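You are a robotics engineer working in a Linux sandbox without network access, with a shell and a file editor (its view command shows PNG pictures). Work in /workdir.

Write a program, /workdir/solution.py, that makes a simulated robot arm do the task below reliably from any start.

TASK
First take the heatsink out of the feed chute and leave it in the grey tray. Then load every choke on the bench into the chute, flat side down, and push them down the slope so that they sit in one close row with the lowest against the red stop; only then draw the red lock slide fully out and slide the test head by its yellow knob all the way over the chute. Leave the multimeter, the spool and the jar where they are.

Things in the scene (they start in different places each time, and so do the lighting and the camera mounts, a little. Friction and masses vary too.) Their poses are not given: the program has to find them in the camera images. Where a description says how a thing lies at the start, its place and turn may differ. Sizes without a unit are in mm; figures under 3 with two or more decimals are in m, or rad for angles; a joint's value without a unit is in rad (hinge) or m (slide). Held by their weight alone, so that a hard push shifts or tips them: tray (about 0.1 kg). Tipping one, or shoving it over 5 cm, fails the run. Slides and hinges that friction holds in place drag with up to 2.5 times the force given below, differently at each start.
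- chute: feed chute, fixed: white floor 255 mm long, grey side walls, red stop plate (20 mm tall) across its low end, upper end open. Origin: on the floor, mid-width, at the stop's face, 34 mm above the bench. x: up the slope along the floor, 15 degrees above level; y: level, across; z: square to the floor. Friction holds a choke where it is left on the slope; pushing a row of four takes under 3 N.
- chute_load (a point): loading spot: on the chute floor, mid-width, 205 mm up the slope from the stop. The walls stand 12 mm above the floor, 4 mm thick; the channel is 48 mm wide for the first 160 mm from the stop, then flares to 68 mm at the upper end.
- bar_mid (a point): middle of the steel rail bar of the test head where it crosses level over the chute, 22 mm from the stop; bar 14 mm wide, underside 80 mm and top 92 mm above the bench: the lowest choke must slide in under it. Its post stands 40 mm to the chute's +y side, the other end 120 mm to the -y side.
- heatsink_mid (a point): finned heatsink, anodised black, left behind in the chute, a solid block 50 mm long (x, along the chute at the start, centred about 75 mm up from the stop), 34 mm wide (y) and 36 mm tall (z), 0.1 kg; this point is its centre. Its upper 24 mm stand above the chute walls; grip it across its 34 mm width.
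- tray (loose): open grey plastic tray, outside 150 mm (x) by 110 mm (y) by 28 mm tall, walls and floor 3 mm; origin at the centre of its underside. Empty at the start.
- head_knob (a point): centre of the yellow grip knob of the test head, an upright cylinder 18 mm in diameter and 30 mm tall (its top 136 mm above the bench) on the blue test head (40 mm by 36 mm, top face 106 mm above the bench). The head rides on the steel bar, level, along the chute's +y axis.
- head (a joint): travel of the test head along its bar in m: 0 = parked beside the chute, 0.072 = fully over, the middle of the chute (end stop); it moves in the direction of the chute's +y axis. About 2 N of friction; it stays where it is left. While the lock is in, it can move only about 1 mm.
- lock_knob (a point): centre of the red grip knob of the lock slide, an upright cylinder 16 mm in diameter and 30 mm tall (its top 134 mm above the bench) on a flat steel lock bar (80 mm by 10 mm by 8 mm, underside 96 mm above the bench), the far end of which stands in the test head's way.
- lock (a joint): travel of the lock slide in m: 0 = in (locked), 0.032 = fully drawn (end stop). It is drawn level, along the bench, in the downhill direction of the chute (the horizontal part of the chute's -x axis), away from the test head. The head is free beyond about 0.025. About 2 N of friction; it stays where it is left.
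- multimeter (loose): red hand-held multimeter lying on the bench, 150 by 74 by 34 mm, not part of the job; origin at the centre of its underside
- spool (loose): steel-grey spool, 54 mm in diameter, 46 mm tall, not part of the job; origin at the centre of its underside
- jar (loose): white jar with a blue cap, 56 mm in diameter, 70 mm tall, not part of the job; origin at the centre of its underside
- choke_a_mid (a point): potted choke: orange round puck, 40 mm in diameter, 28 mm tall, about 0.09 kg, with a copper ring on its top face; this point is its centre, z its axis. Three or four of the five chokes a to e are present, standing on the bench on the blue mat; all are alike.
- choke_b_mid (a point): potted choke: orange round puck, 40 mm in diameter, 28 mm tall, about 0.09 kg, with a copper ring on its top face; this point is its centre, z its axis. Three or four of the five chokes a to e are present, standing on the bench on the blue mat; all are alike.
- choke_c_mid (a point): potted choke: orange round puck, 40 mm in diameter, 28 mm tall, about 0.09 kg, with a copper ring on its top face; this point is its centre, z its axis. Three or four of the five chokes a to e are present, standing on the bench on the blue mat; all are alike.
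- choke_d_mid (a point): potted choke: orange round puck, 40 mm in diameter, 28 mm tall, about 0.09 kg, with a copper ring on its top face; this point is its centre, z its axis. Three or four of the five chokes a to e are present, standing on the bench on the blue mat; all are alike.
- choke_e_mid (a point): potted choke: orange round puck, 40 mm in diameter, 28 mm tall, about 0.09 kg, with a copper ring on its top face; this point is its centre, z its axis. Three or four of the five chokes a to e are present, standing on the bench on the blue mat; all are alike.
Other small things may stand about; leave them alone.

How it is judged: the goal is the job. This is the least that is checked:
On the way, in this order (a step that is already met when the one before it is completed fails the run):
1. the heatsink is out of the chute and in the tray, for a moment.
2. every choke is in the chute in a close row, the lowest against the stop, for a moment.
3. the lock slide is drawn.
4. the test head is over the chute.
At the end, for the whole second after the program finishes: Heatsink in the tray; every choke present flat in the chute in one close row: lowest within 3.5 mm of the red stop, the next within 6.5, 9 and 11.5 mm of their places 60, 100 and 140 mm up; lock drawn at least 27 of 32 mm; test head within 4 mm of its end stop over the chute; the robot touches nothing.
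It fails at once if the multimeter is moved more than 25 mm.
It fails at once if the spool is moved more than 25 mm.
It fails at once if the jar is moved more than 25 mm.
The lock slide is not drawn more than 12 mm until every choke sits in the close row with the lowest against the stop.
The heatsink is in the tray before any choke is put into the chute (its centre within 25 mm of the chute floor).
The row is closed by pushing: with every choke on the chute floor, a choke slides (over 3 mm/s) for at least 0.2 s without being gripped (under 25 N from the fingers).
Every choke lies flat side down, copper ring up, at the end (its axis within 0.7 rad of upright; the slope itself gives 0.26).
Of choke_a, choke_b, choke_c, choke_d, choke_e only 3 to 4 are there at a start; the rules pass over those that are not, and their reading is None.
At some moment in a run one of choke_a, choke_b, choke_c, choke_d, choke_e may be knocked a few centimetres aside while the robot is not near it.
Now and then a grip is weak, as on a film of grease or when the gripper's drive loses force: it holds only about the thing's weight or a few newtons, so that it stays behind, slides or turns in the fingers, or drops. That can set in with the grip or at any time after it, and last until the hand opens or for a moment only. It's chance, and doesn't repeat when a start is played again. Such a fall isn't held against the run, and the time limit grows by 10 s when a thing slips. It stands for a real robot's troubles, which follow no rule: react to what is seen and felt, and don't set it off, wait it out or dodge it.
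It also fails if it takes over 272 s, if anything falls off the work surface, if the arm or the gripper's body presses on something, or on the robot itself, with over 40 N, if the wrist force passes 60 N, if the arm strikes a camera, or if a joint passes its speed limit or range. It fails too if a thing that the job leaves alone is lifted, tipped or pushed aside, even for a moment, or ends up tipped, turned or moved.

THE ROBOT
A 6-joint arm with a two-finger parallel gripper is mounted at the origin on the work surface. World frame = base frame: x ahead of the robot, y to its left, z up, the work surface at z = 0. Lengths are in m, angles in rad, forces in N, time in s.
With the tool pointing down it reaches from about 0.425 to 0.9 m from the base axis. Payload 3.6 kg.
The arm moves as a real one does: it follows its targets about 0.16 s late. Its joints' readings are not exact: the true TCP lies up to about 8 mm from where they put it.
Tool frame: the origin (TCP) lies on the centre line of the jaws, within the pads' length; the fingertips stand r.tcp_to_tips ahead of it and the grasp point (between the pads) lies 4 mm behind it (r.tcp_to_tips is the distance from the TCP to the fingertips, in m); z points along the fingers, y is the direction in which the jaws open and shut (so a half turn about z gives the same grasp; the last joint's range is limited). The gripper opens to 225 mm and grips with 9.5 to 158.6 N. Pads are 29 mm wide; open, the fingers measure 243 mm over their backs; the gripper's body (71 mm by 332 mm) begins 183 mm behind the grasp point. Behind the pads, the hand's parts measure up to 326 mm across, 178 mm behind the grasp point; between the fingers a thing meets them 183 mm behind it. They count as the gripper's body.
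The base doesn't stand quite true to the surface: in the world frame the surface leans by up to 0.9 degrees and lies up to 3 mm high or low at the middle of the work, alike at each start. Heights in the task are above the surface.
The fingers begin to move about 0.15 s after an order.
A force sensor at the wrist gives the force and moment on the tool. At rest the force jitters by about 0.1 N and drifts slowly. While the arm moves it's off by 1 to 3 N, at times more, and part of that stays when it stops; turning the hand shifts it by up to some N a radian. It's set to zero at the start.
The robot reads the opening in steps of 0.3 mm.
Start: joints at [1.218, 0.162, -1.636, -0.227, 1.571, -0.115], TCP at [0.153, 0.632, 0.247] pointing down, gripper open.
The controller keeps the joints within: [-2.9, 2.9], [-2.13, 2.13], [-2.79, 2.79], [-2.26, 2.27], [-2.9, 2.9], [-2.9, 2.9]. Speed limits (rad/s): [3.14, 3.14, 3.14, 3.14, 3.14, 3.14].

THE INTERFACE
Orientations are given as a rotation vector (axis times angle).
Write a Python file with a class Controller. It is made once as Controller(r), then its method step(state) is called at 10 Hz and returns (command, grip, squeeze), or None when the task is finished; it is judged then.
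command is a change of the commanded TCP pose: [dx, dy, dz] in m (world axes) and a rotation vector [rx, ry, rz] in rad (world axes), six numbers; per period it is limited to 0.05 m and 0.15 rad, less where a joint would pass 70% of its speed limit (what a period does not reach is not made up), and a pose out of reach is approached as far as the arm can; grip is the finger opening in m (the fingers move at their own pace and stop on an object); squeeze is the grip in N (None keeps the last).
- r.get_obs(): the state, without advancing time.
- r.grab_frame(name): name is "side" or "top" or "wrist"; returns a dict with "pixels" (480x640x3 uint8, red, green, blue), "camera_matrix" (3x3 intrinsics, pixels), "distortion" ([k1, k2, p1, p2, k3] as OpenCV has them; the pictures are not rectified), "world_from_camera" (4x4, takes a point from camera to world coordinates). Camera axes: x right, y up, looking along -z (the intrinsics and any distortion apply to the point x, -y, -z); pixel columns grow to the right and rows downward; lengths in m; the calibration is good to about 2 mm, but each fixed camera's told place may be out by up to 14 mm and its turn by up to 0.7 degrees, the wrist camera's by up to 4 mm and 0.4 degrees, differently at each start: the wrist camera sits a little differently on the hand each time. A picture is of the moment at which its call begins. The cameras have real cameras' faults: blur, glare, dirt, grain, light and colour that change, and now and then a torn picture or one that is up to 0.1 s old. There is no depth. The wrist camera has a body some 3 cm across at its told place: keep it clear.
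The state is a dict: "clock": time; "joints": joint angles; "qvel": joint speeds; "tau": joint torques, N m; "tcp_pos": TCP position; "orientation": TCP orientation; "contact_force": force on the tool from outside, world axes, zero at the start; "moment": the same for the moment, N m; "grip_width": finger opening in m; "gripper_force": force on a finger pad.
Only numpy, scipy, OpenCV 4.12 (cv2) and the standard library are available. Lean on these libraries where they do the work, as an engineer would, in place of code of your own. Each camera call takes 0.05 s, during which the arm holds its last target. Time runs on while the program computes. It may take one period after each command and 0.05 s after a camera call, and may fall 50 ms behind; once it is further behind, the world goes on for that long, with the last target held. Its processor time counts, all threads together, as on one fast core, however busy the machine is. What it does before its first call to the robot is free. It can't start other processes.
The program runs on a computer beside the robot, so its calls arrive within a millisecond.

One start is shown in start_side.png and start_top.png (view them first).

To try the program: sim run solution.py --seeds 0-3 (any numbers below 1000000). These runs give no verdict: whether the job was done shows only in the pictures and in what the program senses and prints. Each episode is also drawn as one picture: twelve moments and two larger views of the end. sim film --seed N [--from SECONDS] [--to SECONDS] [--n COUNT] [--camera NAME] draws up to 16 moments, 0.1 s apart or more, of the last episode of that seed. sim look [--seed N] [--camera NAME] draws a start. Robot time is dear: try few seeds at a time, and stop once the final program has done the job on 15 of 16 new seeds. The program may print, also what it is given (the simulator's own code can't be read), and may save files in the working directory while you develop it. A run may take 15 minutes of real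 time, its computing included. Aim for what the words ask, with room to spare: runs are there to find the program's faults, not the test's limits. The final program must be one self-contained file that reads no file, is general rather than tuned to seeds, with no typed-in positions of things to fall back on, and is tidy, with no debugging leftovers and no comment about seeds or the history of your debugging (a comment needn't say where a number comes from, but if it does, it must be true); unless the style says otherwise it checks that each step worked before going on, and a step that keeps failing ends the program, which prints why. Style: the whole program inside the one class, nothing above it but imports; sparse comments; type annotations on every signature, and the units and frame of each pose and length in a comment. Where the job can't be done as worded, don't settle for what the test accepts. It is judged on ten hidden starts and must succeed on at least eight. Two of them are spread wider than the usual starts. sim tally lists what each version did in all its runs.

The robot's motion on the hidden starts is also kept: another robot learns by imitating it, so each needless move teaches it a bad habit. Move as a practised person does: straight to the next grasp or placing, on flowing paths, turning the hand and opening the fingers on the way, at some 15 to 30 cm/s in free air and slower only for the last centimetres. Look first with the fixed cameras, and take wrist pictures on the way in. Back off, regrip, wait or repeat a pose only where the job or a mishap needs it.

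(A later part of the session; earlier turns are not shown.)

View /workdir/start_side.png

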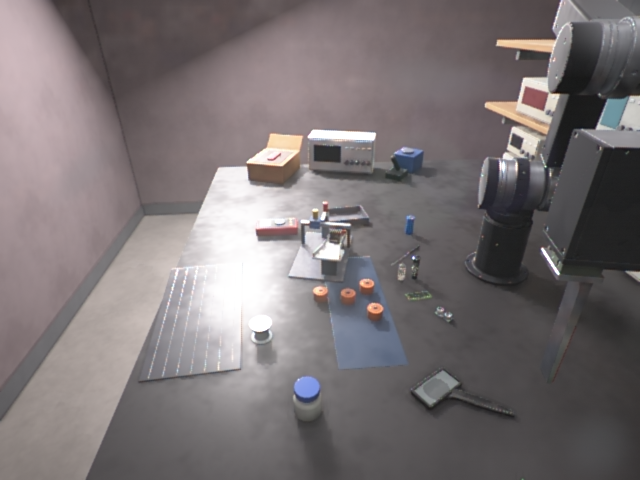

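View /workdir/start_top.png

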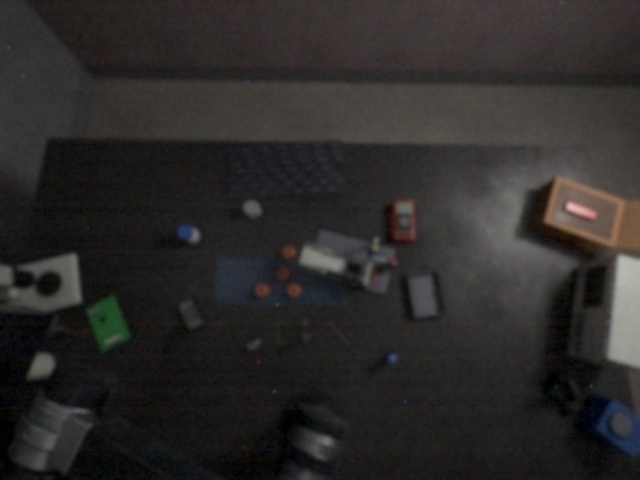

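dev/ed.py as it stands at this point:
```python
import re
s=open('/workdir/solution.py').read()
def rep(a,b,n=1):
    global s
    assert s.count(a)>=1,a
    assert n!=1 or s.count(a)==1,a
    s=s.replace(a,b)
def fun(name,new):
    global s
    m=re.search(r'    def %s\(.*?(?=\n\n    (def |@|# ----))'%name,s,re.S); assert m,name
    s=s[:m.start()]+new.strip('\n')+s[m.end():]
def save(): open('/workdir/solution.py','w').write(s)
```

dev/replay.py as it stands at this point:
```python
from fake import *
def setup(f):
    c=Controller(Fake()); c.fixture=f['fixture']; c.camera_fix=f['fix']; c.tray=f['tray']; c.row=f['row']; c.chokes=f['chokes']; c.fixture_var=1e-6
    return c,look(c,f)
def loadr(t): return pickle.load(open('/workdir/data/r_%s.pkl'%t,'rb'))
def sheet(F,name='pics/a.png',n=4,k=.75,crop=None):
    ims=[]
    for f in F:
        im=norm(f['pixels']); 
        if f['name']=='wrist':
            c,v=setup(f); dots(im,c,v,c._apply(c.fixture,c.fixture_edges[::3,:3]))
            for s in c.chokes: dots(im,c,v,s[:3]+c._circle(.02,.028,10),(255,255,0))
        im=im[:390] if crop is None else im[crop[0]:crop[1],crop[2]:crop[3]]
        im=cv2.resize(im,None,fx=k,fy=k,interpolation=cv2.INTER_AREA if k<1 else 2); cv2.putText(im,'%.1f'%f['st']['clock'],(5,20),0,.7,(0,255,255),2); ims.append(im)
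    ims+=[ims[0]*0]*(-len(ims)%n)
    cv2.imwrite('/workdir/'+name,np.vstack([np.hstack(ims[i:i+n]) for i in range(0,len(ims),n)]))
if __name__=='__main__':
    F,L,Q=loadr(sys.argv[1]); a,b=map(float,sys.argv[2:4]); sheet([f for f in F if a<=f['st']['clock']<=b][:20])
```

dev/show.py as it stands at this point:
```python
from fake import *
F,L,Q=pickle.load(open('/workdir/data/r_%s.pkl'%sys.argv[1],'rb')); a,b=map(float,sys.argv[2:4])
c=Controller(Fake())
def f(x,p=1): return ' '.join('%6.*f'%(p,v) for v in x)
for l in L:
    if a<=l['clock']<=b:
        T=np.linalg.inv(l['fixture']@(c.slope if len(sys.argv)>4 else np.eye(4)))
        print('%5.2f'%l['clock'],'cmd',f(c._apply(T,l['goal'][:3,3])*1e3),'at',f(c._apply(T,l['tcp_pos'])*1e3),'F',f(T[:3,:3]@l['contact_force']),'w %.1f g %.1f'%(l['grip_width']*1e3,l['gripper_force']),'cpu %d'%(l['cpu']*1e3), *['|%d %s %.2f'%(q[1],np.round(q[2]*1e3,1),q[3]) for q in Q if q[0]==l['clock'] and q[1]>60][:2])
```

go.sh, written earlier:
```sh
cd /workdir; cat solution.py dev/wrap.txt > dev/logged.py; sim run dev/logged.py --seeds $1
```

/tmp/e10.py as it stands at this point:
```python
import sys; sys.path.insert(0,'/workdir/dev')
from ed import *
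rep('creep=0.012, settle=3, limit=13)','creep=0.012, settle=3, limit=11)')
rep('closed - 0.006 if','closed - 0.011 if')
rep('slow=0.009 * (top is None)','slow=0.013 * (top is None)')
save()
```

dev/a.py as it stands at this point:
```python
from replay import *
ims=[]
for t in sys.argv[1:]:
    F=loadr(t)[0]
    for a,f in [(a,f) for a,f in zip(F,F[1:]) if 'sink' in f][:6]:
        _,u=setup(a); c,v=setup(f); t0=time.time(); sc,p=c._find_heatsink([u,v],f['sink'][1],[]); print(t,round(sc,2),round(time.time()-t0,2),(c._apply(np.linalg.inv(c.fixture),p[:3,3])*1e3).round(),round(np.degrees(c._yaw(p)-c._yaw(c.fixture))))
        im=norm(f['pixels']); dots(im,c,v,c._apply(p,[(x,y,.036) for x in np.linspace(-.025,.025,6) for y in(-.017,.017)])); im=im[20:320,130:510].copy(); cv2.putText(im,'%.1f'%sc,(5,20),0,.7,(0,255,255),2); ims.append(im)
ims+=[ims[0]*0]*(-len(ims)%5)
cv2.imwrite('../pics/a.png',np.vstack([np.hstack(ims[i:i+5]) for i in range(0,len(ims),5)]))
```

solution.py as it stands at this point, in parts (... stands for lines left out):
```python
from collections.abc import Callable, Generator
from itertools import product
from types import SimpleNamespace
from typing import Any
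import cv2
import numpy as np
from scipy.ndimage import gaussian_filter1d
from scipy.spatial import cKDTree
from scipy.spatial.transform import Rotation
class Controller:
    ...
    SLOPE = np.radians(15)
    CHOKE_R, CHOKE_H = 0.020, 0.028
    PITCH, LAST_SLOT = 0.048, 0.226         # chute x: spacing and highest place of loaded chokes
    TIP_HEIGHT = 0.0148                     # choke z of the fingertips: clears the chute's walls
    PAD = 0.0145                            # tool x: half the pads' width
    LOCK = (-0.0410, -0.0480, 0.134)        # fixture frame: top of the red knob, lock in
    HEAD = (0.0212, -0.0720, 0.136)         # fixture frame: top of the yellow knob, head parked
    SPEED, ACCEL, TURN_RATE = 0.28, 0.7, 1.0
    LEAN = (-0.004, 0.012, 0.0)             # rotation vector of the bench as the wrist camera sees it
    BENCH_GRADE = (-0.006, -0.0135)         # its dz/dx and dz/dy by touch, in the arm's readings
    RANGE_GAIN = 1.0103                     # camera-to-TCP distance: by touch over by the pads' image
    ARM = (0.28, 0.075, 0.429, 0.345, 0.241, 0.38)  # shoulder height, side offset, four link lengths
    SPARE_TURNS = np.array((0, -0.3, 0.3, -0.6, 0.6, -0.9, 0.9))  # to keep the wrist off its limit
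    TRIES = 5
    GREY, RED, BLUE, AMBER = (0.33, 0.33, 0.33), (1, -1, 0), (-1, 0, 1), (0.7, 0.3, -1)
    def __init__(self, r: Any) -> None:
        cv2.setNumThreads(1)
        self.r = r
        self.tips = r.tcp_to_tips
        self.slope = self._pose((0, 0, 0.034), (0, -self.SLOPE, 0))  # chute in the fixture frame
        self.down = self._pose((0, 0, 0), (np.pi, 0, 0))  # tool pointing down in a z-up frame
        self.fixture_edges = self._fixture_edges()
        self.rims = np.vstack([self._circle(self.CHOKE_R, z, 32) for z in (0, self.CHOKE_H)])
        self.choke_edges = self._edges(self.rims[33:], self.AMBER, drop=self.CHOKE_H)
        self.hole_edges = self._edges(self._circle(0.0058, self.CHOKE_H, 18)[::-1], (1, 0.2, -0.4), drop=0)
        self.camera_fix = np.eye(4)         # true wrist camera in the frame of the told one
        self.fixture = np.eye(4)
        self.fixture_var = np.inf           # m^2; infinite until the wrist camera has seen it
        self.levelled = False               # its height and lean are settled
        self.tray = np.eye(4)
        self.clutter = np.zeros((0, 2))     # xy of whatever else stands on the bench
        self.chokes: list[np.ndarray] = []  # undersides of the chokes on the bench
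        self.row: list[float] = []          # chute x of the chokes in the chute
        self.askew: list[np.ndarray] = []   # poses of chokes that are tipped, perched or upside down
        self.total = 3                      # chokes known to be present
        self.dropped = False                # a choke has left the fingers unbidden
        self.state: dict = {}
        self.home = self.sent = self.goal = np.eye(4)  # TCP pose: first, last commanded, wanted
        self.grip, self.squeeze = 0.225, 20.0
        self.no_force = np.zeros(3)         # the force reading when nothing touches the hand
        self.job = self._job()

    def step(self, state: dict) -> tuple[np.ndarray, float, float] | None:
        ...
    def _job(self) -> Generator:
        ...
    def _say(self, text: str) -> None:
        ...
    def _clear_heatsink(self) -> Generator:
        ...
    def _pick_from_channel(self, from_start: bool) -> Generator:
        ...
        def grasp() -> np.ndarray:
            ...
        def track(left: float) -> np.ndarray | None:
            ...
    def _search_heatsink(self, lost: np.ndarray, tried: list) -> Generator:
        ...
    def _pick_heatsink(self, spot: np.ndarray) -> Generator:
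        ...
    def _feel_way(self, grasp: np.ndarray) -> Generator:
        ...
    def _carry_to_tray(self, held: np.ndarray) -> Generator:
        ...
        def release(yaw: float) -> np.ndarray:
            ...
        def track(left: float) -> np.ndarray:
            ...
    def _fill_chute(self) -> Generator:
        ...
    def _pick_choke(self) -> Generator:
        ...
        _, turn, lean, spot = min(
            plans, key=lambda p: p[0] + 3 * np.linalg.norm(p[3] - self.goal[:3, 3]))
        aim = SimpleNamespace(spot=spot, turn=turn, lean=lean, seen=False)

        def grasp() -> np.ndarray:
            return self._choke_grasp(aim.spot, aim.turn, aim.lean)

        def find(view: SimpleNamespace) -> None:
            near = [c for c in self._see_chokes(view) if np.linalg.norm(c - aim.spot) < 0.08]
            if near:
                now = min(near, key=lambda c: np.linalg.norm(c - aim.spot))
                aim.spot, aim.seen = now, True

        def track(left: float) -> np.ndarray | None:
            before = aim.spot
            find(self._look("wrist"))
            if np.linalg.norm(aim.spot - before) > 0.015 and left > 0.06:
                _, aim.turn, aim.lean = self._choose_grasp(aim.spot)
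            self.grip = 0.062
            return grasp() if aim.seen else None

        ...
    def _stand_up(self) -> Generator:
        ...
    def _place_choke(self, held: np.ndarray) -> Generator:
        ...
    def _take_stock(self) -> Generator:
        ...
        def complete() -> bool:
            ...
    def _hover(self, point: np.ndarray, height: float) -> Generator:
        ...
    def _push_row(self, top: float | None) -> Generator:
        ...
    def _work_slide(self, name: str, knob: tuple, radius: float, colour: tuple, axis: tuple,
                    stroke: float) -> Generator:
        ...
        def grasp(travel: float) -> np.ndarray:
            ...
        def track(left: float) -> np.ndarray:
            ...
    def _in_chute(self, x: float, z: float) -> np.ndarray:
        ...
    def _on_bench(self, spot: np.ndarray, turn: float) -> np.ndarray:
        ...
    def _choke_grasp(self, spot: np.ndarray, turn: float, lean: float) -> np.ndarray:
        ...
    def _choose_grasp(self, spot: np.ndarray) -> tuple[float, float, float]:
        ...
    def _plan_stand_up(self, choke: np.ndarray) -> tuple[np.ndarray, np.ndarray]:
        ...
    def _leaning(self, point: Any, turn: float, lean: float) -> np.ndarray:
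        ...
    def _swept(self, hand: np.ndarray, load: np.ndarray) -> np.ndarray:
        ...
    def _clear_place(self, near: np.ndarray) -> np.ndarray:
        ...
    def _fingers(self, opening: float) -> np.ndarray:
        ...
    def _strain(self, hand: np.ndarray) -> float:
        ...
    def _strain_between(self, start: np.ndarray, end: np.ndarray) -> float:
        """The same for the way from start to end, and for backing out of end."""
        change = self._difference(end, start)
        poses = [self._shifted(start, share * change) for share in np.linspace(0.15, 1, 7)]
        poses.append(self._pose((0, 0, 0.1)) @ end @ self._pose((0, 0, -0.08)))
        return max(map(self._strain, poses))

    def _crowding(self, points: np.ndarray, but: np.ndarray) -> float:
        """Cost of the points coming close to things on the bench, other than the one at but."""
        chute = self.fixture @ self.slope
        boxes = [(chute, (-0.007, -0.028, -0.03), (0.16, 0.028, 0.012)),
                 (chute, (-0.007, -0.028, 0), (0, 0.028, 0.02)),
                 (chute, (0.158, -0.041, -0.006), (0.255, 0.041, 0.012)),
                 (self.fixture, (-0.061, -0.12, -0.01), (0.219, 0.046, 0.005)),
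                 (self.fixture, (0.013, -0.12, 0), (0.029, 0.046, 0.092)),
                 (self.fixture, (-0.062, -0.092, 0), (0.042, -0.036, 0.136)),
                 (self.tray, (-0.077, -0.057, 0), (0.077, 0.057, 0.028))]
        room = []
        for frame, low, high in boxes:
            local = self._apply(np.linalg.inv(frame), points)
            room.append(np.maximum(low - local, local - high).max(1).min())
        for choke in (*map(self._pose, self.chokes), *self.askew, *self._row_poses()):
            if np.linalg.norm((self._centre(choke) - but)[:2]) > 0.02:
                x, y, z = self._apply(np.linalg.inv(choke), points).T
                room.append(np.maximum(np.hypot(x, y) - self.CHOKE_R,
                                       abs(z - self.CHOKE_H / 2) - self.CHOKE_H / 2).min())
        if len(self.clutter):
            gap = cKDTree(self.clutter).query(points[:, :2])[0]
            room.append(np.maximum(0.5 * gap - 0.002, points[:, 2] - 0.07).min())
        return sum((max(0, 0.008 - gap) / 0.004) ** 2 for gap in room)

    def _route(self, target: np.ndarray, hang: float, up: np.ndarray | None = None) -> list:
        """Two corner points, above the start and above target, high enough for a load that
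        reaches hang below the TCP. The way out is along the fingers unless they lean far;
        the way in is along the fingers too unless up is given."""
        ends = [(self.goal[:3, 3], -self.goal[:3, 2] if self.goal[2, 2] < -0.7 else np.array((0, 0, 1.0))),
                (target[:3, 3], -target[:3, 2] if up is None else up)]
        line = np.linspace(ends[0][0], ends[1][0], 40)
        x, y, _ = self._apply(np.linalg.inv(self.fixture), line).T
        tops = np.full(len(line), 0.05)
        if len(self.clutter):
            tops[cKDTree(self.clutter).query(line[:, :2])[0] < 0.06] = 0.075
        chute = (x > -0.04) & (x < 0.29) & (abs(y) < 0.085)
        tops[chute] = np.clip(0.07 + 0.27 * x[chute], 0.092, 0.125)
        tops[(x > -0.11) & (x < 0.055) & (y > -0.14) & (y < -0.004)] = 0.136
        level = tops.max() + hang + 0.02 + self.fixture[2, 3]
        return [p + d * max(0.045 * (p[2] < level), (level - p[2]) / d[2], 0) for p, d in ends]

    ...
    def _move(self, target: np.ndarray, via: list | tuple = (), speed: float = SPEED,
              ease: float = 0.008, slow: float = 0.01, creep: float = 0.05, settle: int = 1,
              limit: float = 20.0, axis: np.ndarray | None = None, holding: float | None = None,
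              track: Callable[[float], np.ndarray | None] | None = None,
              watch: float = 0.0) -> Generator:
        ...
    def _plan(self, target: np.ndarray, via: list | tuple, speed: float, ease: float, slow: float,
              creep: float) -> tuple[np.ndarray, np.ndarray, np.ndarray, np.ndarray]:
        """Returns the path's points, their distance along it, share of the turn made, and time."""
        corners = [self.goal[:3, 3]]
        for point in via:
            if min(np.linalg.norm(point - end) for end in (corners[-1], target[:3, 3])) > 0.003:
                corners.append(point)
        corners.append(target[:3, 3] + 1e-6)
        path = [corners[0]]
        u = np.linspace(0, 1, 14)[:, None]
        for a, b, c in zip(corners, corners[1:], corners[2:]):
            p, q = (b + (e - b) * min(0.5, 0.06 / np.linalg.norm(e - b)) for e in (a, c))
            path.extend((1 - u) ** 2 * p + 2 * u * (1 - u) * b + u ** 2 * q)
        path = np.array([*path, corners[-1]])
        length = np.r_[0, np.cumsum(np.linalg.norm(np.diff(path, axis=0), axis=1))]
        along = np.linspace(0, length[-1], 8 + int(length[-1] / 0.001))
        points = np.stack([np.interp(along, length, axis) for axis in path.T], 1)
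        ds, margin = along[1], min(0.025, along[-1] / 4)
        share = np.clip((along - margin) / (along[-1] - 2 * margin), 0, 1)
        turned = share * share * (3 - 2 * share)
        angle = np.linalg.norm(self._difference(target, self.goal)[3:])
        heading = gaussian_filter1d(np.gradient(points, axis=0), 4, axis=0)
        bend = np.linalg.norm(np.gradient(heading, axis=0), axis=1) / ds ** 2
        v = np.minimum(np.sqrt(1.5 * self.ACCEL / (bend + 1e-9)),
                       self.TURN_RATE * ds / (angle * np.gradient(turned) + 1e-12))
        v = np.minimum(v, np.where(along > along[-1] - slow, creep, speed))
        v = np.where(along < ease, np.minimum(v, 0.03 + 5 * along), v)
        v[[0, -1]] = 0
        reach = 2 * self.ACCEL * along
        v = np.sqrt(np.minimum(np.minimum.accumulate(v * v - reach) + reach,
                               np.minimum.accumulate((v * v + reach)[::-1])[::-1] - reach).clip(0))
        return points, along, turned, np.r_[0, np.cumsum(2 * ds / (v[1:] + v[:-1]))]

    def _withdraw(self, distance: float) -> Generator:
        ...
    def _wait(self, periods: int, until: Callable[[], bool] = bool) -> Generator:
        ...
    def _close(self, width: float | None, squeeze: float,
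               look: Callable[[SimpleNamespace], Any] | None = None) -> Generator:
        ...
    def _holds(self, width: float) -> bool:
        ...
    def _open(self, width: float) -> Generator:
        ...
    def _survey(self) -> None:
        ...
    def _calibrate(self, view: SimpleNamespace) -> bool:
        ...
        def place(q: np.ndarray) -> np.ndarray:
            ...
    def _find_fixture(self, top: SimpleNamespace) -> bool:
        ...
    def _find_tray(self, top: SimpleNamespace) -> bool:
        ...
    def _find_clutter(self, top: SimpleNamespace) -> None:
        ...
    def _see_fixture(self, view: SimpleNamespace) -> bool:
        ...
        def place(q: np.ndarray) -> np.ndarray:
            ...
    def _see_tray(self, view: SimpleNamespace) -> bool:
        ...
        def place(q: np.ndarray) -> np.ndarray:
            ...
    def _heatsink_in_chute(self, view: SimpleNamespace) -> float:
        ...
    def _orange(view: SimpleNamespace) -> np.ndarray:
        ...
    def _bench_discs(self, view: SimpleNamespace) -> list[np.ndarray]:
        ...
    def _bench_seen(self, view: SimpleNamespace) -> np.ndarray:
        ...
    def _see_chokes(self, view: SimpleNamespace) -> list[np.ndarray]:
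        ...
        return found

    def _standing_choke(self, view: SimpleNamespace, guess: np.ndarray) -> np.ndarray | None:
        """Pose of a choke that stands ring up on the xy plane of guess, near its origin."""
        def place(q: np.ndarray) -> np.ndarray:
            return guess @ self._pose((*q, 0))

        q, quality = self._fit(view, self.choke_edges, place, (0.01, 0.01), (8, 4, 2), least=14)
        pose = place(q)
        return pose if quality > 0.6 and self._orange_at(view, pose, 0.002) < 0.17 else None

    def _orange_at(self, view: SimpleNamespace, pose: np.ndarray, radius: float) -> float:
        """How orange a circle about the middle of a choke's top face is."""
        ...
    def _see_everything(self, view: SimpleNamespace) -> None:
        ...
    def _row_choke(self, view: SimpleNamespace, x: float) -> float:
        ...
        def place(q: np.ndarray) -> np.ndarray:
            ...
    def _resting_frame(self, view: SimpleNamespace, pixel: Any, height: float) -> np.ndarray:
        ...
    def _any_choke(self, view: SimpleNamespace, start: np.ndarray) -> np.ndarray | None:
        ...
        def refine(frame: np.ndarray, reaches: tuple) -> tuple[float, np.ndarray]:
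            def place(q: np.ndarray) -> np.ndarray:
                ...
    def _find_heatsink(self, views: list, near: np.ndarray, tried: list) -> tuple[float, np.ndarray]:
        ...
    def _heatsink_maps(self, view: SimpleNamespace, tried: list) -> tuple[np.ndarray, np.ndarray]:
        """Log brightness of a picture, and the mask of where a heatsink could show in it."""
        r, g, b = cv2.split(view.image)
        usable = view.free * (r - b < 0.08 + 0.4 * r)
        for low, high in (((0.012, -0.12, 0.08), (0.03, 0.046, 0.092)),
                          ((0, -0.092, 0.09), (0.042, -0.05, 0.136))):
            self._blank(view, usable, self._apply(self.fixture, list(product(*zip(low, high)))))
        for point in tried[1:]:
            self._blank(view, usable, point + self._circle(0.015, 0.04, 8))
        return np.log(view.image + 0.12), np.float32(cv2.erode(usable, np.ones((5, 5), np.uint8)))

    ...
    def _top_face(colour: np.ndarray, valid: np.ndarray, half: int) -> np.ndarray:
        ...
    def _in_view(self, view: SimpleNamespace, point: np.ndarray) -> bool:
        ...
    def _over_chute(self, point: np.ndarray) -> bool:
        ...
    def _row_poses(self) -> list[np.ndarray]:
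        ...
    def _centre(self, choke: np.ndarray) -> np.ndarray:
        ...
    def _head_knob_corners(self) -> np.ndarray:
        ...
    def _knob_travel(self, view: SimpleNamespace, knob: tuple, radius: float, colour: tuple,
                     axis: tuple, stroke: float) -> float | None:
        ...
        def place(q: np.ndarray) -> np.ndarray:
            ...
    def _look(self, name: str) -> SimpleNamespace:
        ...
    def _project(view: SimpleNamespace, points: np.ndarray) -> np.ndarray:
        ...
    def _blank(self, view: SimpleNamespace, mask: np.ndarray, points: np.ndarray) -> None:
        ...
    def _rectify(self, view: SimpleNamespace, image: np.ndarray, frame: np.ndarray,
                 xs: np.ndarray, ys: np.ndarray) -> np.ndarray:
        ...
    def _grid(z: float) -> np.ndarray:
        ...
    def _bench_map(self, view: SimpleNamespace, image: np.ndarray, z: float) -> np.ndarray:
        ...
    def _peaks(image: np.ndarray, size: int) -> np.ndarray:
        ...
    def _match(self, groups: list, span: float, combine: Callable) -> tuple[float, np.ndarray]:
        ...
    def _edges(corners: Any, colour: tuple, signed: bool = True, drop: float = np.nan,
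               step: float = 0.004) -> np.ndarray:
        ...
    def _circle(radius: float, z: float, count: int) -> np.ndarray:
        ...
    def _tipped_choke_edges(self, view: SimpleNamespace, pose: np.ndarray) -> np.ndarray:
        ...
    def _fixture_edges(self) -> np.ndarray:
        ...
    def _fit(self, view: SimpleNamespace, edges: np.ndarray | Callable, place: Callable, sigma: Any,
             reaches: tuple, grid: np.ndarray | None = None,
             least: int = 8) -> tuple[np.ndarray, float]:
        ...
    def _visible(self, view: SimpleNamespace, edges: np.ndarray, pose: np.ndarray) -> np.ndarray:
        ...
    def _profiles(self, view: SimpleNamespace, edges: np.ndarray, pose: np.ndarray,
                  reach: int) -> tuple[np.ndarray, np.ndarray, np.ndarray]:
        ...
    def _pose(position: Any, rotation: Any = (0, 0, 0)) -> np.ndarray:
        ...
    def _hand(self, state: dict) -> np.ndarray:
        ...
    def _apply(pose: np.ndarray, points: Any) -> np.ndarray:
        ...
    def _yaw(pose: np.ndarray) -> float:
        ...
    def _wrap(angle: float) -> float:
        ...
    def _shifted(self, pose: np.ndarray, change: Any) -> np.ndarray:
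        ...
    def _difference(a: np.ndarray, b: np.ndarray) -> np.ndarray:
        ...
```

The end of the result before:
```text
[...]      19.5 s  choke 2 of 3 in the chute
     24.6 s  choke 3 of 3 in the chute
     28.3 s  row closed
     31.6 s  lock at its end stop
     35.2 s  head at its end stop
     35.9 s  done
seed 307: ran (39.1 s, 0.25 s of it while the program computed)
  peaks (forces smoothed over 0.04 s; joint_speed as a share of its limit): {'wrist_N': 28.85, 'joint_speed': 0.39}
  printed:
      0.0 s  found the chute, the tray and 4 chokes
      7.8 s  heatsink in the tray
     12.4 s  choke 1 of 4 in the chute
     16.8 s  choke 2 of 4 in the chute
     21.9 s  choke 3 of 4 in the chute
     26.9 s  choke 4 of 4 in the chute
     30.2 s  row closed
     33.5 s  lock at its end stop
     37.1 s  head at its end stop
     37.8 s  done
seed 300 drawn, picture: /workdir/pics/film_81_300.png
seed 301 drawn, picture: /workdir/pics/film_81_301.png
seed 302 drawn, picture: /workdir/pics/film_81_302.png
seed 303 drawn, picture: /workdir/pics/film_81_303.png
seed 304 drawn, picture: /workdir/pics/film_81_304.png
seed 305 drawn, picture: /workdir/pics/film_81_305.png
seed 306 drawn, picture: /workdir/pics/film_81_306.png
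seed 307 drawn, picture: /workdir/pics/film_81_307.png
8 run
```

```bash
cd /workdir; sed -i 's/^        if np.linalg.norm(st\[.contact_force.\])>35:/        if np.linalg.norm(st["contact_force"])>35 or (os.path.exists("\/workdir\/dev\/always") and st["clock"]>9):/' dev/wrap.txt; sim film --seed 305 --from 9 --to 12.6 --n 16 --camera wrist
```

View /workdir/pics/film_81_305.png

```text
picture: /workdir/pics/part_3_305.png
```

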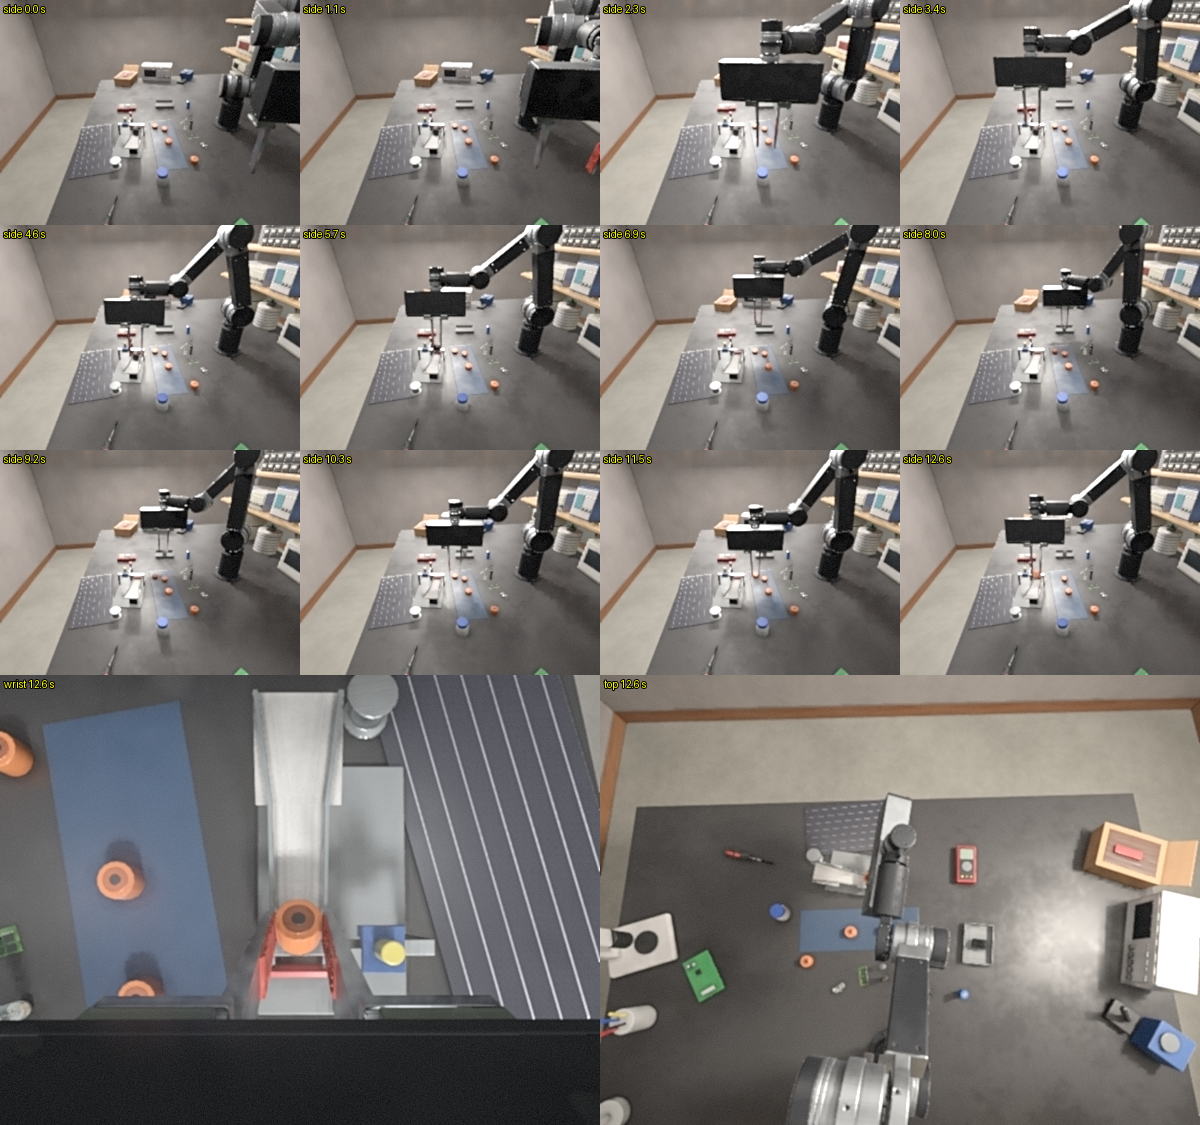

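```bash
cd /workdir; cat > /tmp/e14.py <<'EOF'
import sys; sys.path.insert(0,'/workdir/dev')
from ed import *
rep('''        level = tops.max() + hang + 0.02 + self.fixture[2, 3]
        return [p + d * max(0.045 * (p[2] < level), (level - p[2]) / d[2], 0) for p, d in ends]
''','''        load = np.vstack([self._circle(0.028, -hang, 10), (0, 0, -hang)])
        options = []
        for extra in np.arange(0, 0.065, 0.01):
            level = tops.max() + hang + 0.02 + self.fixture[2, 3] + extra
            via = [p + d * max(0.045 * (p[2] < level), (level - p[2]) / d[2], 0) for p, d in ends]
            # The lagging arm cuts the corners further than the path does.
            path = gaussian_filter1d(self._rounded(via, target[:3, 3])[0], 15, axis=0, mode="nearest")[::3]
            aside = np.min([np.linalg.norm(np.cross(path - p, d), axis=1) for p, d in ends], 0) > 0.005
            cost = self._crowding(np.vstack(path[aside, None] + load)) if aside.any() else 0
            options.append((cost + 50 * extra, via))
        return min(options, key=lambda option: option[0])[1]

    def _rounded(self, via: list | tuple, end: np.ndarray) -> tuple[np.ndarray, np.ndarray]:
        """Points about 1 mm apart, and their distance along it, of a path from here that rounds
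        the corner points via."""
        corners = [self.goal[:3, 3]]
        for point in via:
            if min(np.linalg.norm(point - other) for other in (corners[-1], end)) > 0.003:
                corners.append(point)
        corners.append(end + 1e-6)
        path = [corners[0]]
        u = np.linspace(0, 1, 14)[:, None]
        for a, b, c in zip(corners, corners[1:], corners[2:]):
            p, q = (b + (e - b) * min(0.5, 0.06 / np.linalg.norm(e - b)) for e in (a, c))
            path.extend((1 - u) ** 2 * p + 2 * u * (1 - u) * b + u ** 2 * q)
        path = np.array([*path, corners[-1]])
        length = np.r_[0, np.cumsum(np.linalg.norm(np.diff(path, axis=0), axis=1))]
        along = np.linspace(0, length[-1], 8 + int(length[-1] / 0.001))
        return np.stack([np.interp(along, length, axis) for axis in path.T], 1), along
''')
import ed
i=ed.s.index('''        corners = [self.goal[:3, 3]]
        for point in via:
            if min(np.linalg.norm(point - end)'''); j=ed.s.index('        ds, margin = along[1]')
ed.s=ed.s[:i]+'        points, along = self._rounded(via, target[:3, 3])\n'+ed.s[j:]
rep('def _crowding(self, points: np.ndarray, but: np.ndarray) -> float:','def _crowding(self, points: np.ndarray, but: np.ndarray | None = None) -> float:')
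rep('if np.linalg.norm((self._centre(choke) - but)[:2]) > 0.02:','if but is None or np.linalg.norm((self._centre(choke) - but)[:2]) > 0.02:')
rep('r, g, b = cv2.split(view.image)\n        usable','r, _, b = cv2.split(view.image)\n        usable')
save()
EOF
python3 /tmp/e14.py; cat >> dev/wrap.txt <<'EOF'
    def _route(s,t,h,up=None):
        v=Base._route(s,t,h,up); s.fits.append((s.state['clock'],-1,np.array(v),0)); return v
EOF
cat > dev/clear.py <<'EOF'
from replay import *
# true clearance of the carried load / finger tips to bar+post and head, and in-flight force, from logs
for t in sys.argv[1:]:
    F,L,Q=loadr(t); c=Controller(Fake()); o={}
    for a,b in zip(L,L[1:]):
        if b['gripper_force']>8 and b['grip_width']>.03:
            k='sink' if b['grip_width']<.037 else 'choke'
            P=np.array([(x,y,z) for x in np.linspace(-.025,.025,9) for y in (-.017,0,.017) for z in np.linspace(-.011,.025,8)]) if k=='sink' else np.vstack([c._circle(.02,z,16) for z in np.linspace(-.005,.023,6)])
        elif b['grip_width']>.05 : k='open'; P=c._fingers(b['grip_width'])
        else: continue
        for u in (0,.25,.5,.75):
            H=c._shifted(c._hand(a),u*c._difference(c._hand(b),c._hand(a))); p=c._apply(np.linalg.inv(b['fixture'])@H,P)
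            g=min(np.linalg.norm(np.maximum(np.subtract(lo,p),p-hi).clip(0),axis=1).min() for lo,hi in(((.014,-.12,.08),(.028,.046,.092)),((-.05,-.056,.096),(-.033,-.04,.134)),((.001,-.09,.08),(.041,-.054,.106)),((.012,-.081,.1),(.03,-.063,.136))))
            if g<o.get(k,(1,))[0]: o[k]=(g,b['clock'])
    fl=max((np.linalg.norm(l['contact_force']),l['clock']) for l in L if l['grip_width']>.03)
    print(t,{k:'%.0f@%.1f'%(g*1e3,t) for k,(g,t) in o.items()},'F %.0f@%.1f'%fl)
EOF
bash dev/go.sh 305-305 | tee /tmp/o; cd dev; python3 clear.py 225658951 225658900 225658823 225716807 225720644 225732037 225715798 $(awk '/ log /{print $2}' /tmp/o)
```

```text
seed 305: stopped at 12.84 s: the force at the wrist passed 60 N (12.84 s, 0.33 s of it while the program computed)
  peaks (forces smoothed over 0.04 s; joint_speed as a share of its limit): {'wrist_N': 74.5, 'joint_speed': 0.33}
  printed:
      0.0 s  found the chute, the tray and 4 chokes
      8.6 s  heatsink in the tray
seed 305 drawn, picture: /workdir/pics/film_82_305.png
1 run
225658951 {'open': '13@4.5', 'sink': '13@5.8', 'choke': '7@12.2'} F 16@12.9
225658900 {'open': '14@4.7', 'sink': '4@6.0', 'choke': '52@11.6'} F 12@24.2
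225658823 {'open': '14@4.5', 'sink': '16@5.7', 'choke': '18@13.8'} F 15@14.2
225716807 {'open': '14@4.8', 'sink': '6@6.3', 'choke': '21@13.2'} F 9@5.8
225720644 {'open': '14@4.7', 'sink': '14@5.7', 'choke': '67@14.0'} F 14@5.4
225732037 {'open': '13@4.7', 'sink': '8@6.2', 'choke': '66@12.2'} F 12@10.2
225715798 {'open': '11@4.2', 'sink': '8@5.4', 'choke': '8@12.0'} F 21@12.7
```

```bash
cd /workdir; touch dev/always; sed -i 's/st\["clock"\]>9/st["clock"]>12.5/' dev/wrap.txt; bash dev/go.sh 305-305 | tee /tmp/o; rm dev/always; cd dev; t=$(awk '/ log /{print $2}' /tmp/o | head -1); python3 show.py $t 10.8 13 | cut -c1-110; python3 - $t <<'EOF'
from replay import *
F,L,Q=loadr(sys.argv[1]); c=Controller(Fake())
for q in Q:
    if q[1]==-1: print(q[0],c._apply(np.linalg.inv(L[-1]['fixture']),q[2])*1e3)
EOF
```

```text
seed 305: stopped at 12.78 s: the force at the wrist passed 60 N (12.78 s, 0.27 s of it while the program computed)
  peaks (forces smoothed over 0.04 s; joint_speed as a share of its limit): {'wrist_N': 73.25, 'joint_speed': 0.33}
  printed:
      0.0 s  found the chute, the tray and 4 chokes
      8.5 s  heatsink in the tray
    log 226160960 12.5167 [2.76541131 0.78524671 1.66775606]
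    log 226160960 12.6167 [-1.03112038  0.30947134 -1.63805567]
    log 226160960 12.7167 [-2.54527522  3.20751302  8.76957969]
seed 305 drawn, picture: /workdir/pics/film_83_305.png
1 run
10.87 cmd  -66.4  106.1   23.3 at  -68.9  105.1   26.7 F    0.1    0.2   -0.1 w 62.1 g 0.0 cpu 0
10.97 cmd  -66.4  106.1   23.3 at  -67.8  105.5   25.0 F    0.2   -0.1   -0.6 w 59.2 g 0.0 cpu 30
11.12 cmd  -66.4  106.1   23.3 at  -66.8  105.8   24.3 F    0.1   -0.4    0.3 w 40.9 g 0.0 cpu 0
11.22 cmd  -66.4  106.1   26.1 at  -66.7  105.7   24.3 F   -1.9    0.8    3.7 w 39.5 g 14.0 cpu 11
11.32 cmd  -66.4  106.1   31.7 at  -66.6  105.7   24.2 F   -2.6    0.5    4.1 w 39.5 g 14.0 cpu 0
11.42 cmd  -66.4  106.1   42.6 at  -66.4  106.2   24.3 F   -0.3   -2.1    1.6 w 39.5 g 14.0 cpu 0
11.52 cmd  -66.4  106.1   60.5 at  -66.1  110.9   25.4 F    0.2    1.8   -4.4 w 39.5 g 14.0 cpu 0
11.62 cmd  -66.4  106.1   85.4 at  -66.1  111.1   34.2 F   -0.0   -0.5   -2.6 w 39.5 g 14.0 cpu 0
11.72 cmd  -64.0  103.3  112.5 at  -65.5  110.7   49.1 F   -0.6    0.0   -2.5 w 39.5 g 14.0 cpu 0
11.82 cmd  -56.4   94.5  131.7 at  -63.4  110.2   70.1 F    0.4    0.8   -2.3 w 39.5 g 14.0 cpu 0
11.92 cmd  -43.8   79.8  143.4 at  -61.1  107.4   94.7 F   -1.2    1.1    1.2 w 39.5 g 14.0 cpu 0
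12.02 cmd  -26.2   59.2  147.2 at  -55.3  100.5  116.4 F   -1.4    0.8    1.6 w 39.5 g 14.0 cpu 0
12.12 cmd   -8.0   38.0  147.2 at  -45.0   88.4  133.0 F   -1.6    2.8    2.1 w 39.5 g 14.0 cpu 0
12.22 cmd   10.4   18.1  142.5 at  -30.9   69.9  143.2 F   -0.8    0.8    2.2 w 39.5 g 14.0 cpu 0
12.32 cmd   24.6    5.2  131.1 at  -15.2   50.0  145.9 F   -2.2   -1.2    1.7 w 39.5 g 14.0 cpu 0
12.42 cmd   33.6    0.2  113.6 at    2.1   33.1  141.6 F    0.4   -1.3    0.1 w 39.5 g 14.0 cpu 0
12.52 cmd   37.9   -0.0   97.9 at   17.4   17.7  133.2 F    1.2   -2.6    1.7 w 39.5 g 14.0 cpu 0
12.62 cmd   40.4   -0.0   88.9 at   28.5    7.4  120.5 F    0.1    1.1   -1.6 w 39.5 g 14.0 cpu 0
12.72 cmd   41.6   -0.0   84.5 at   36.5    0.4  109.3 F    2.7    3.2    8.8 w 39.8 g 14.0 cpu 0
5.0667 [[  49.4208    0.7296  152.3142]
 [-380.0008  174.6779  147.6972]]
8.5167 [[-392.141   168.4244   75.6844]
 [ -65.7216  105.6685   78.4256]]
11.2167 [[-66.3992 106.1269 146.4218]
 [ 24.478    0.     148.1655]]
```

```bash
cd /workdir; cat > /tmp/e15.py <<'EOF'
import sys; sys.path.insert(0,'/workdir/dev')
from ed import *
rep('''        def find(view: SimpleNamespace) -> None:
            near = [c for c in self._see_chokes(view) if np.linalg.norm(c - aim.spot) < 0.08]
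            if near:
                now = min(near, key=lambda c: np.linalg.norm(c - aim.spot))
                aim.spot, aim.seen = now, True
''','''        def find(view: SimpleNamespace, within: float = 0.008) -> None:
            others = [c for c in self.chokes if np.linalg.norm(c - aim.spot) > 0.03]
            near = [c for c in self._see_chokes(view) if np.linalg.norm(c - aim.spot) < within
                    and all(np.linalg.norm(c - other) > 0.015 for other in others)]
            if near:
                aim.spot, aim.seen = min(near, key=lambda c: np.linalg.norm(c - aim.spot)), True
''')
rep('''            find(self._look("wrist"))
''','''            find(self._look("wrist"), 0.02 if aim.seen and left < 0.06 else 0.08)
''')
save()
EOF
python3 /tmp/e15.py; cd dev; python3 - <<'EOF'
from replay import *
n=m=0; bad=[]
for p in sorted(glob.glob('../data/r_22[56]*.pkl')):
    F,L,Q=pickle.load(open(p,'rb'))
    for f in F:
        st=f['st']
        if f['name']=='wrist' and st['tcp_pos'][2]<.035 and .05<st['grip_width']<.0615 and f['chokes'] and min(np.linalg.norm(x-st['tcp_pos']) for x in f['chokes'])<.035:
            c,v=setup(f); c.chokes=[]; d=[np.linalg.norm((x-st['tcp_pos'])[:2]) for x in c._see_chokes(v)]; n+=1
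            if min(d+[1])>.015:
                m+=1; s=min(f['chokes'],key=lambda x:np.linalg.norm(x-st['tcp_pos'])); print(p,st['clock'],np.round([np.linalg.norm(x-s) for x in c._bench_discs(v)],3),c._standing_choke(v,c._pose(s)) is not None); bad.append(f)
print(n,m); sheet(bad[:12],k=1.5,crop=(150,390,170,480))
EOF
```

View /workdir/pics/a.png

```text
../data/r_225501177.pkl 17.2 [0.196 0.007] True
../data/r_225501325.pkl 12.7333 [0.005 0.167] True
../data/r_225501325.pkl 72.6 [0.005 0.111] True
../data/r_225562759.pkl 10.8 [0.164 0.006] True
../data/r_225562759.pkl 15.55 [0.164 0.004] True
../data/r_225564084.pkl 9.7167 [0.005] False
../data/r_225564084.pkl 14.9667 [0.004 0.237] False
../data/r_225658828.pkl 17.1833 [0.103 0.005] True
../data/r_225658951.pkl 10.3833 [0.101] True
../data/r_225715798.pkl 10.2083 [0.006] False
../data/r_225715798.pkl 14.8583 [0.006 0.205 0.121] False
../data/r_225715798.pkl 19.8083 [0.006 0.23 ] False
../data/r_225716807.pkl 11.05 [0.115 0.006] True
../data/r_225720644.pkl 11.7083 [0.005 0.131 0.2  ] True
../data/r_225720644.pkl 17.1583 [0.005 0.084] True
../data/r_226160960.pkl 10.9667 [0.005 0.074 0.182] True
56 16
```

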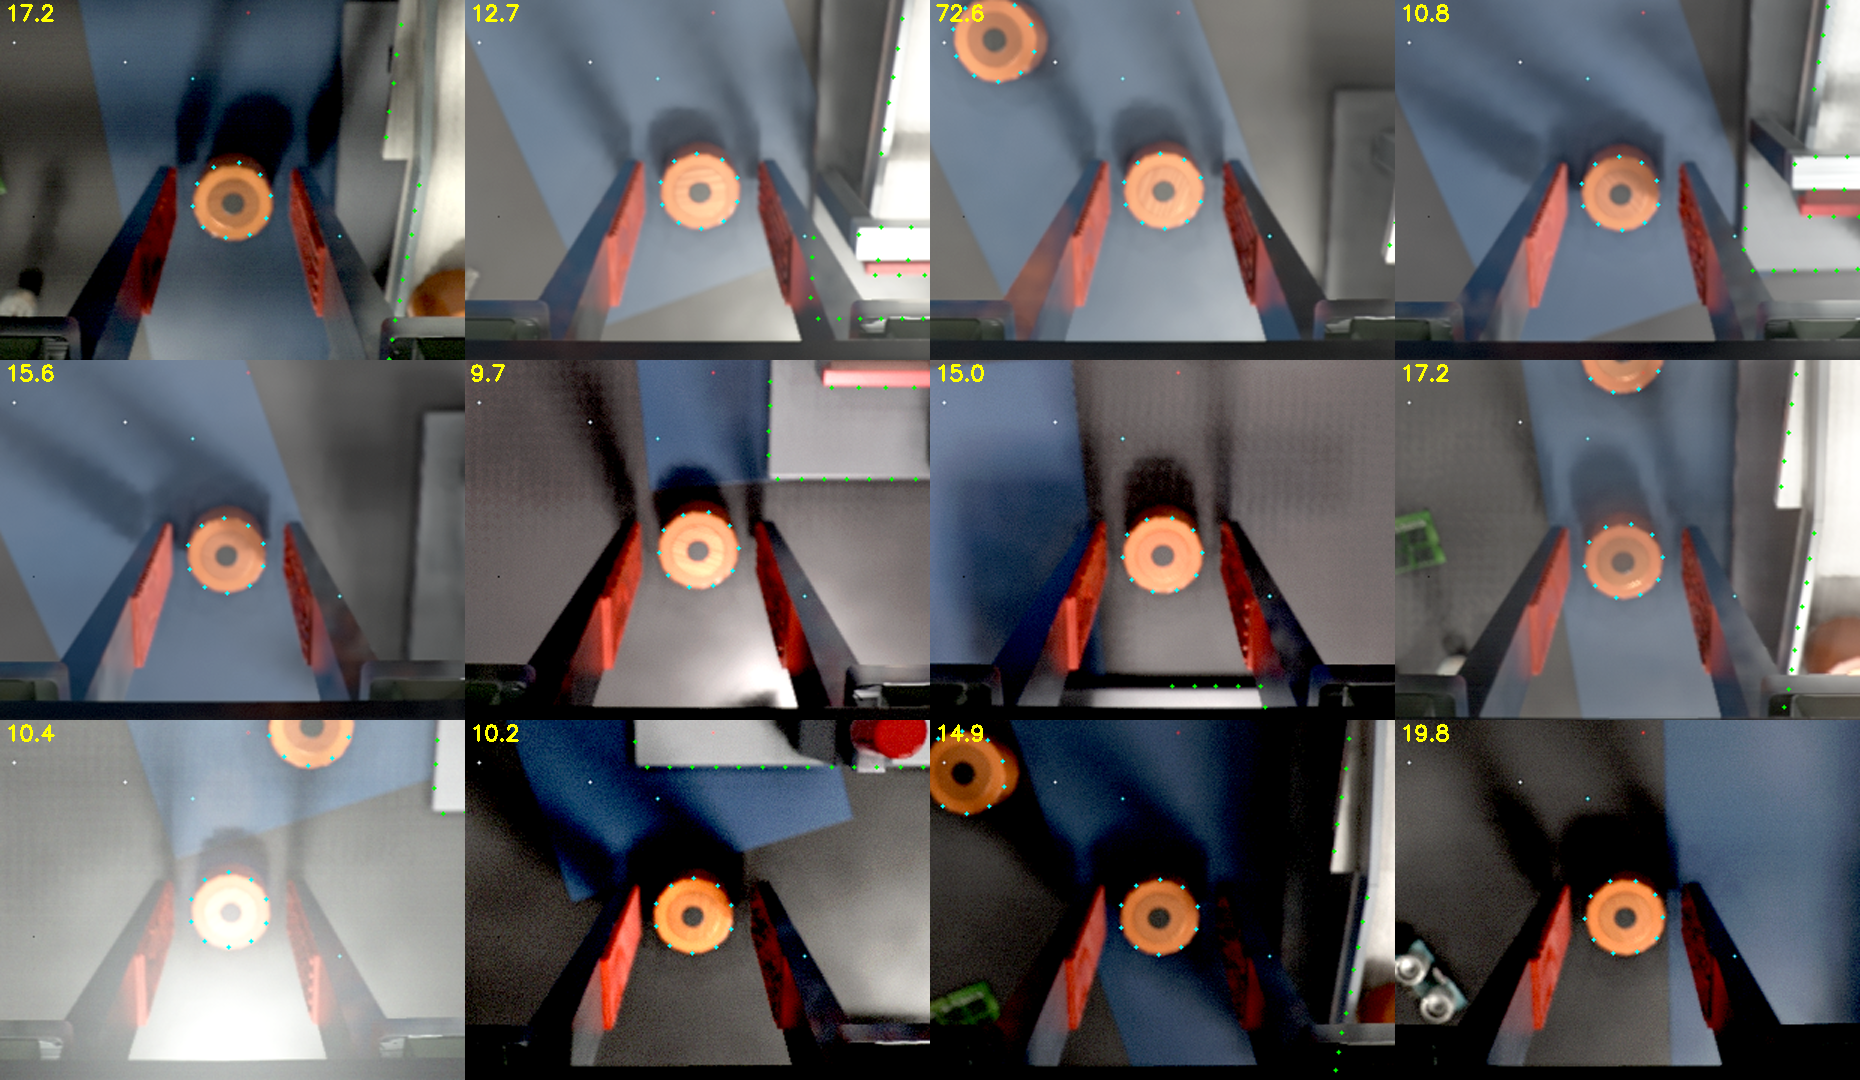

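```bash
cd /workdir/dev; cat > d.py <<'EOF'
from replay import *
import multiprocessing as mp
def one(p):
    F,L,Q=pickle.load(open(p,'rb')); o=[]
    for f,g in zip(F,F[1:]):
        if f['name']!='wrist' or not f['chokes'] or (f['st']['grip_width']<.05 and f['st']['clock']>9): continue
        c,v=setup(f)
        for s in c._bench_discs(v):
            d=min([np.linalg.norm(s-x) for x in g['chokes']+f['chokes']]); ask=any(np.linalg.norm((c._centre(a)-s)[:2])<.03 for a in f.get('tag',[]))
            E=np.vstack([c.choke_edges,c.hole_edges]); G=np.array([(x,y) for x in np.arange(-.01,.011,.002) for y in np.arange(-.01,.011,.002)]); r=[]
            for e,re,gr in ((c.choke_edges,(8,4,2),None),(c.choke_edges,(14,8,4,2),None),(c.choke_edges,(4,2),G),(E,(4,2),G),(E,(14,8,4,2),None)):
                pl=lambda q:c._pose(s+(*q,0)); q,ql=c._fit(v,e,pl,(.01,.01),re,gr,14); r.append((ql,c._orange_at(v,pl(q),.002),min(np.linalg.norm((s+(*q,0)-x)[:2]) for x in g['chokes']+f['chokes'])))
            o.append((2 if ask else 0 if d<.02 else 1,r))
    return o
R=sum(mp.Pool().map(one,sorted(glob.glob('../data/r_22[456]*.pkl'))),[]); K=np.array([r[0] for r in R]); A=np.array([r[1] for r in R]); print(np.bincount(K))
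for i in range(5):
  for th in (.5,.6):
    ok=(A[:,i,0]>th)&(A[:,i,1]<.17); print(i,th,[round(ok[K==k].mean(),2) for k in range(3)],np.percentile(A[ok&(K==0),i,2],[50,90,99]))
EOF
python3 d.py
```

```text
[1460  126   17]
0 0.5 [np.float64(0.91), np.float64(0.09), np.float64(0.0)] [0.     0.0007 0.003 ]
0 0.6 [np.float64(0.88), np.float64(0.07), np.float64(0.0)] [0.     0.0006 0.0026]
1 0.5 [np.float64(0.94), np.float64(0.11), np.float64(0.0)] [0.     0.0008 0.0076]
1 0.6 [np.float64(0.9), np.float64(0.1), np.float64(0.0)] [0.     0.0007 0.0035]
2 0.5 [np.float64(0.94), np.float64(0.12), np.float64(0.0)] [0.     0.0008 0.0081]
2 0.6 [np.float64(0.91), np.float64(0.1), np.float64(0.0)] [0.     0.0007 0.0065]
3 0.5 [np.float64(0.96), np.float64(0.17), np.float64(0.0)] [0.0002 0.001  0.0097]
3 0.6 [np.float64(0.95), np.float64(0.17), np.float64(0.0)] [0.0002 0.001  0.0097]
4 0.5 [np.float64(0.95), np.float64(0.17), np.float64(0.0)] [0.0002 0.001  0.009 ]
4 0.6 [np.float64(0.95), np.float64(0.17), np.float64(0.0)] [0.0002 0.001  0.0091]
```

```bash
cd /workdir; cat > /tmp/e16.py <<'EOF'
import sys; sys.path.insert(0,'/workdir/dev')
from ed import *
rep('''        self.choke_edges = self._edges(self.rims[33:], self.AMBER, drop=self.CHOKE_H)
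''','')
rep('''        self.camera_fix = np.eye(4)  ''','''        self.choke_edges = np.vstack([self._edges(self.rims[33:], self.AMBER, drop=self.CHOKE_H),
                                      self.hole_edges])
        self.camera_fix = np.eye(4)  ''')
rep('(0.01, 0.01), (8, 4, 2), least=14)','(0.01, 0.01), (14, 8, 4, 2), least=16)')
save()
EOF
python3 /tmp/e16.py; cd dev; cat > d.py <<'EOF'
from replay import *
import multiprocessing as mp
def one(p):
    F,L,Q=pickle.load(open(p,'rb')); o=[]
    for f,g in zip(F,F[1:]):
        if f['name']!='wrist' or not f['chokes'] or (f['st']['grip_width']<.05 and f['st']['clock']>9): continue
        c,v=setup(f)
        for s in c._see_chokes(v):
            d=min([np.linalg.norm(s-x) for x in g['chokes']+f['chokes']])
            if d>.005:
                im=norm(f['pixels']); dots(im,c,v,s+c._circle(.02,.028,10)); im=cv2.getRectSubPix(im,(150,150),tuple(map(float,c._project(v,s+(0,0,.02))))); cv2.putText(im,'%d'%(d*1e3),(3,15),0,.5,(0,255,255)); o.append(im)
    return o
A=sum(mp.Pool().map(one,sorted(glob.glob('../data/r_22[456]*.pkl'))),[]); A+=[A[0]*0]*(-len(A)%12)
cv2.imwrite('../pics/a.png',np.vstack([np.hstack(A[i:i+12]) for i in range(0,len(A),12)]))
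EOF
python3 d.py
```

View /workdir/pics/a.png

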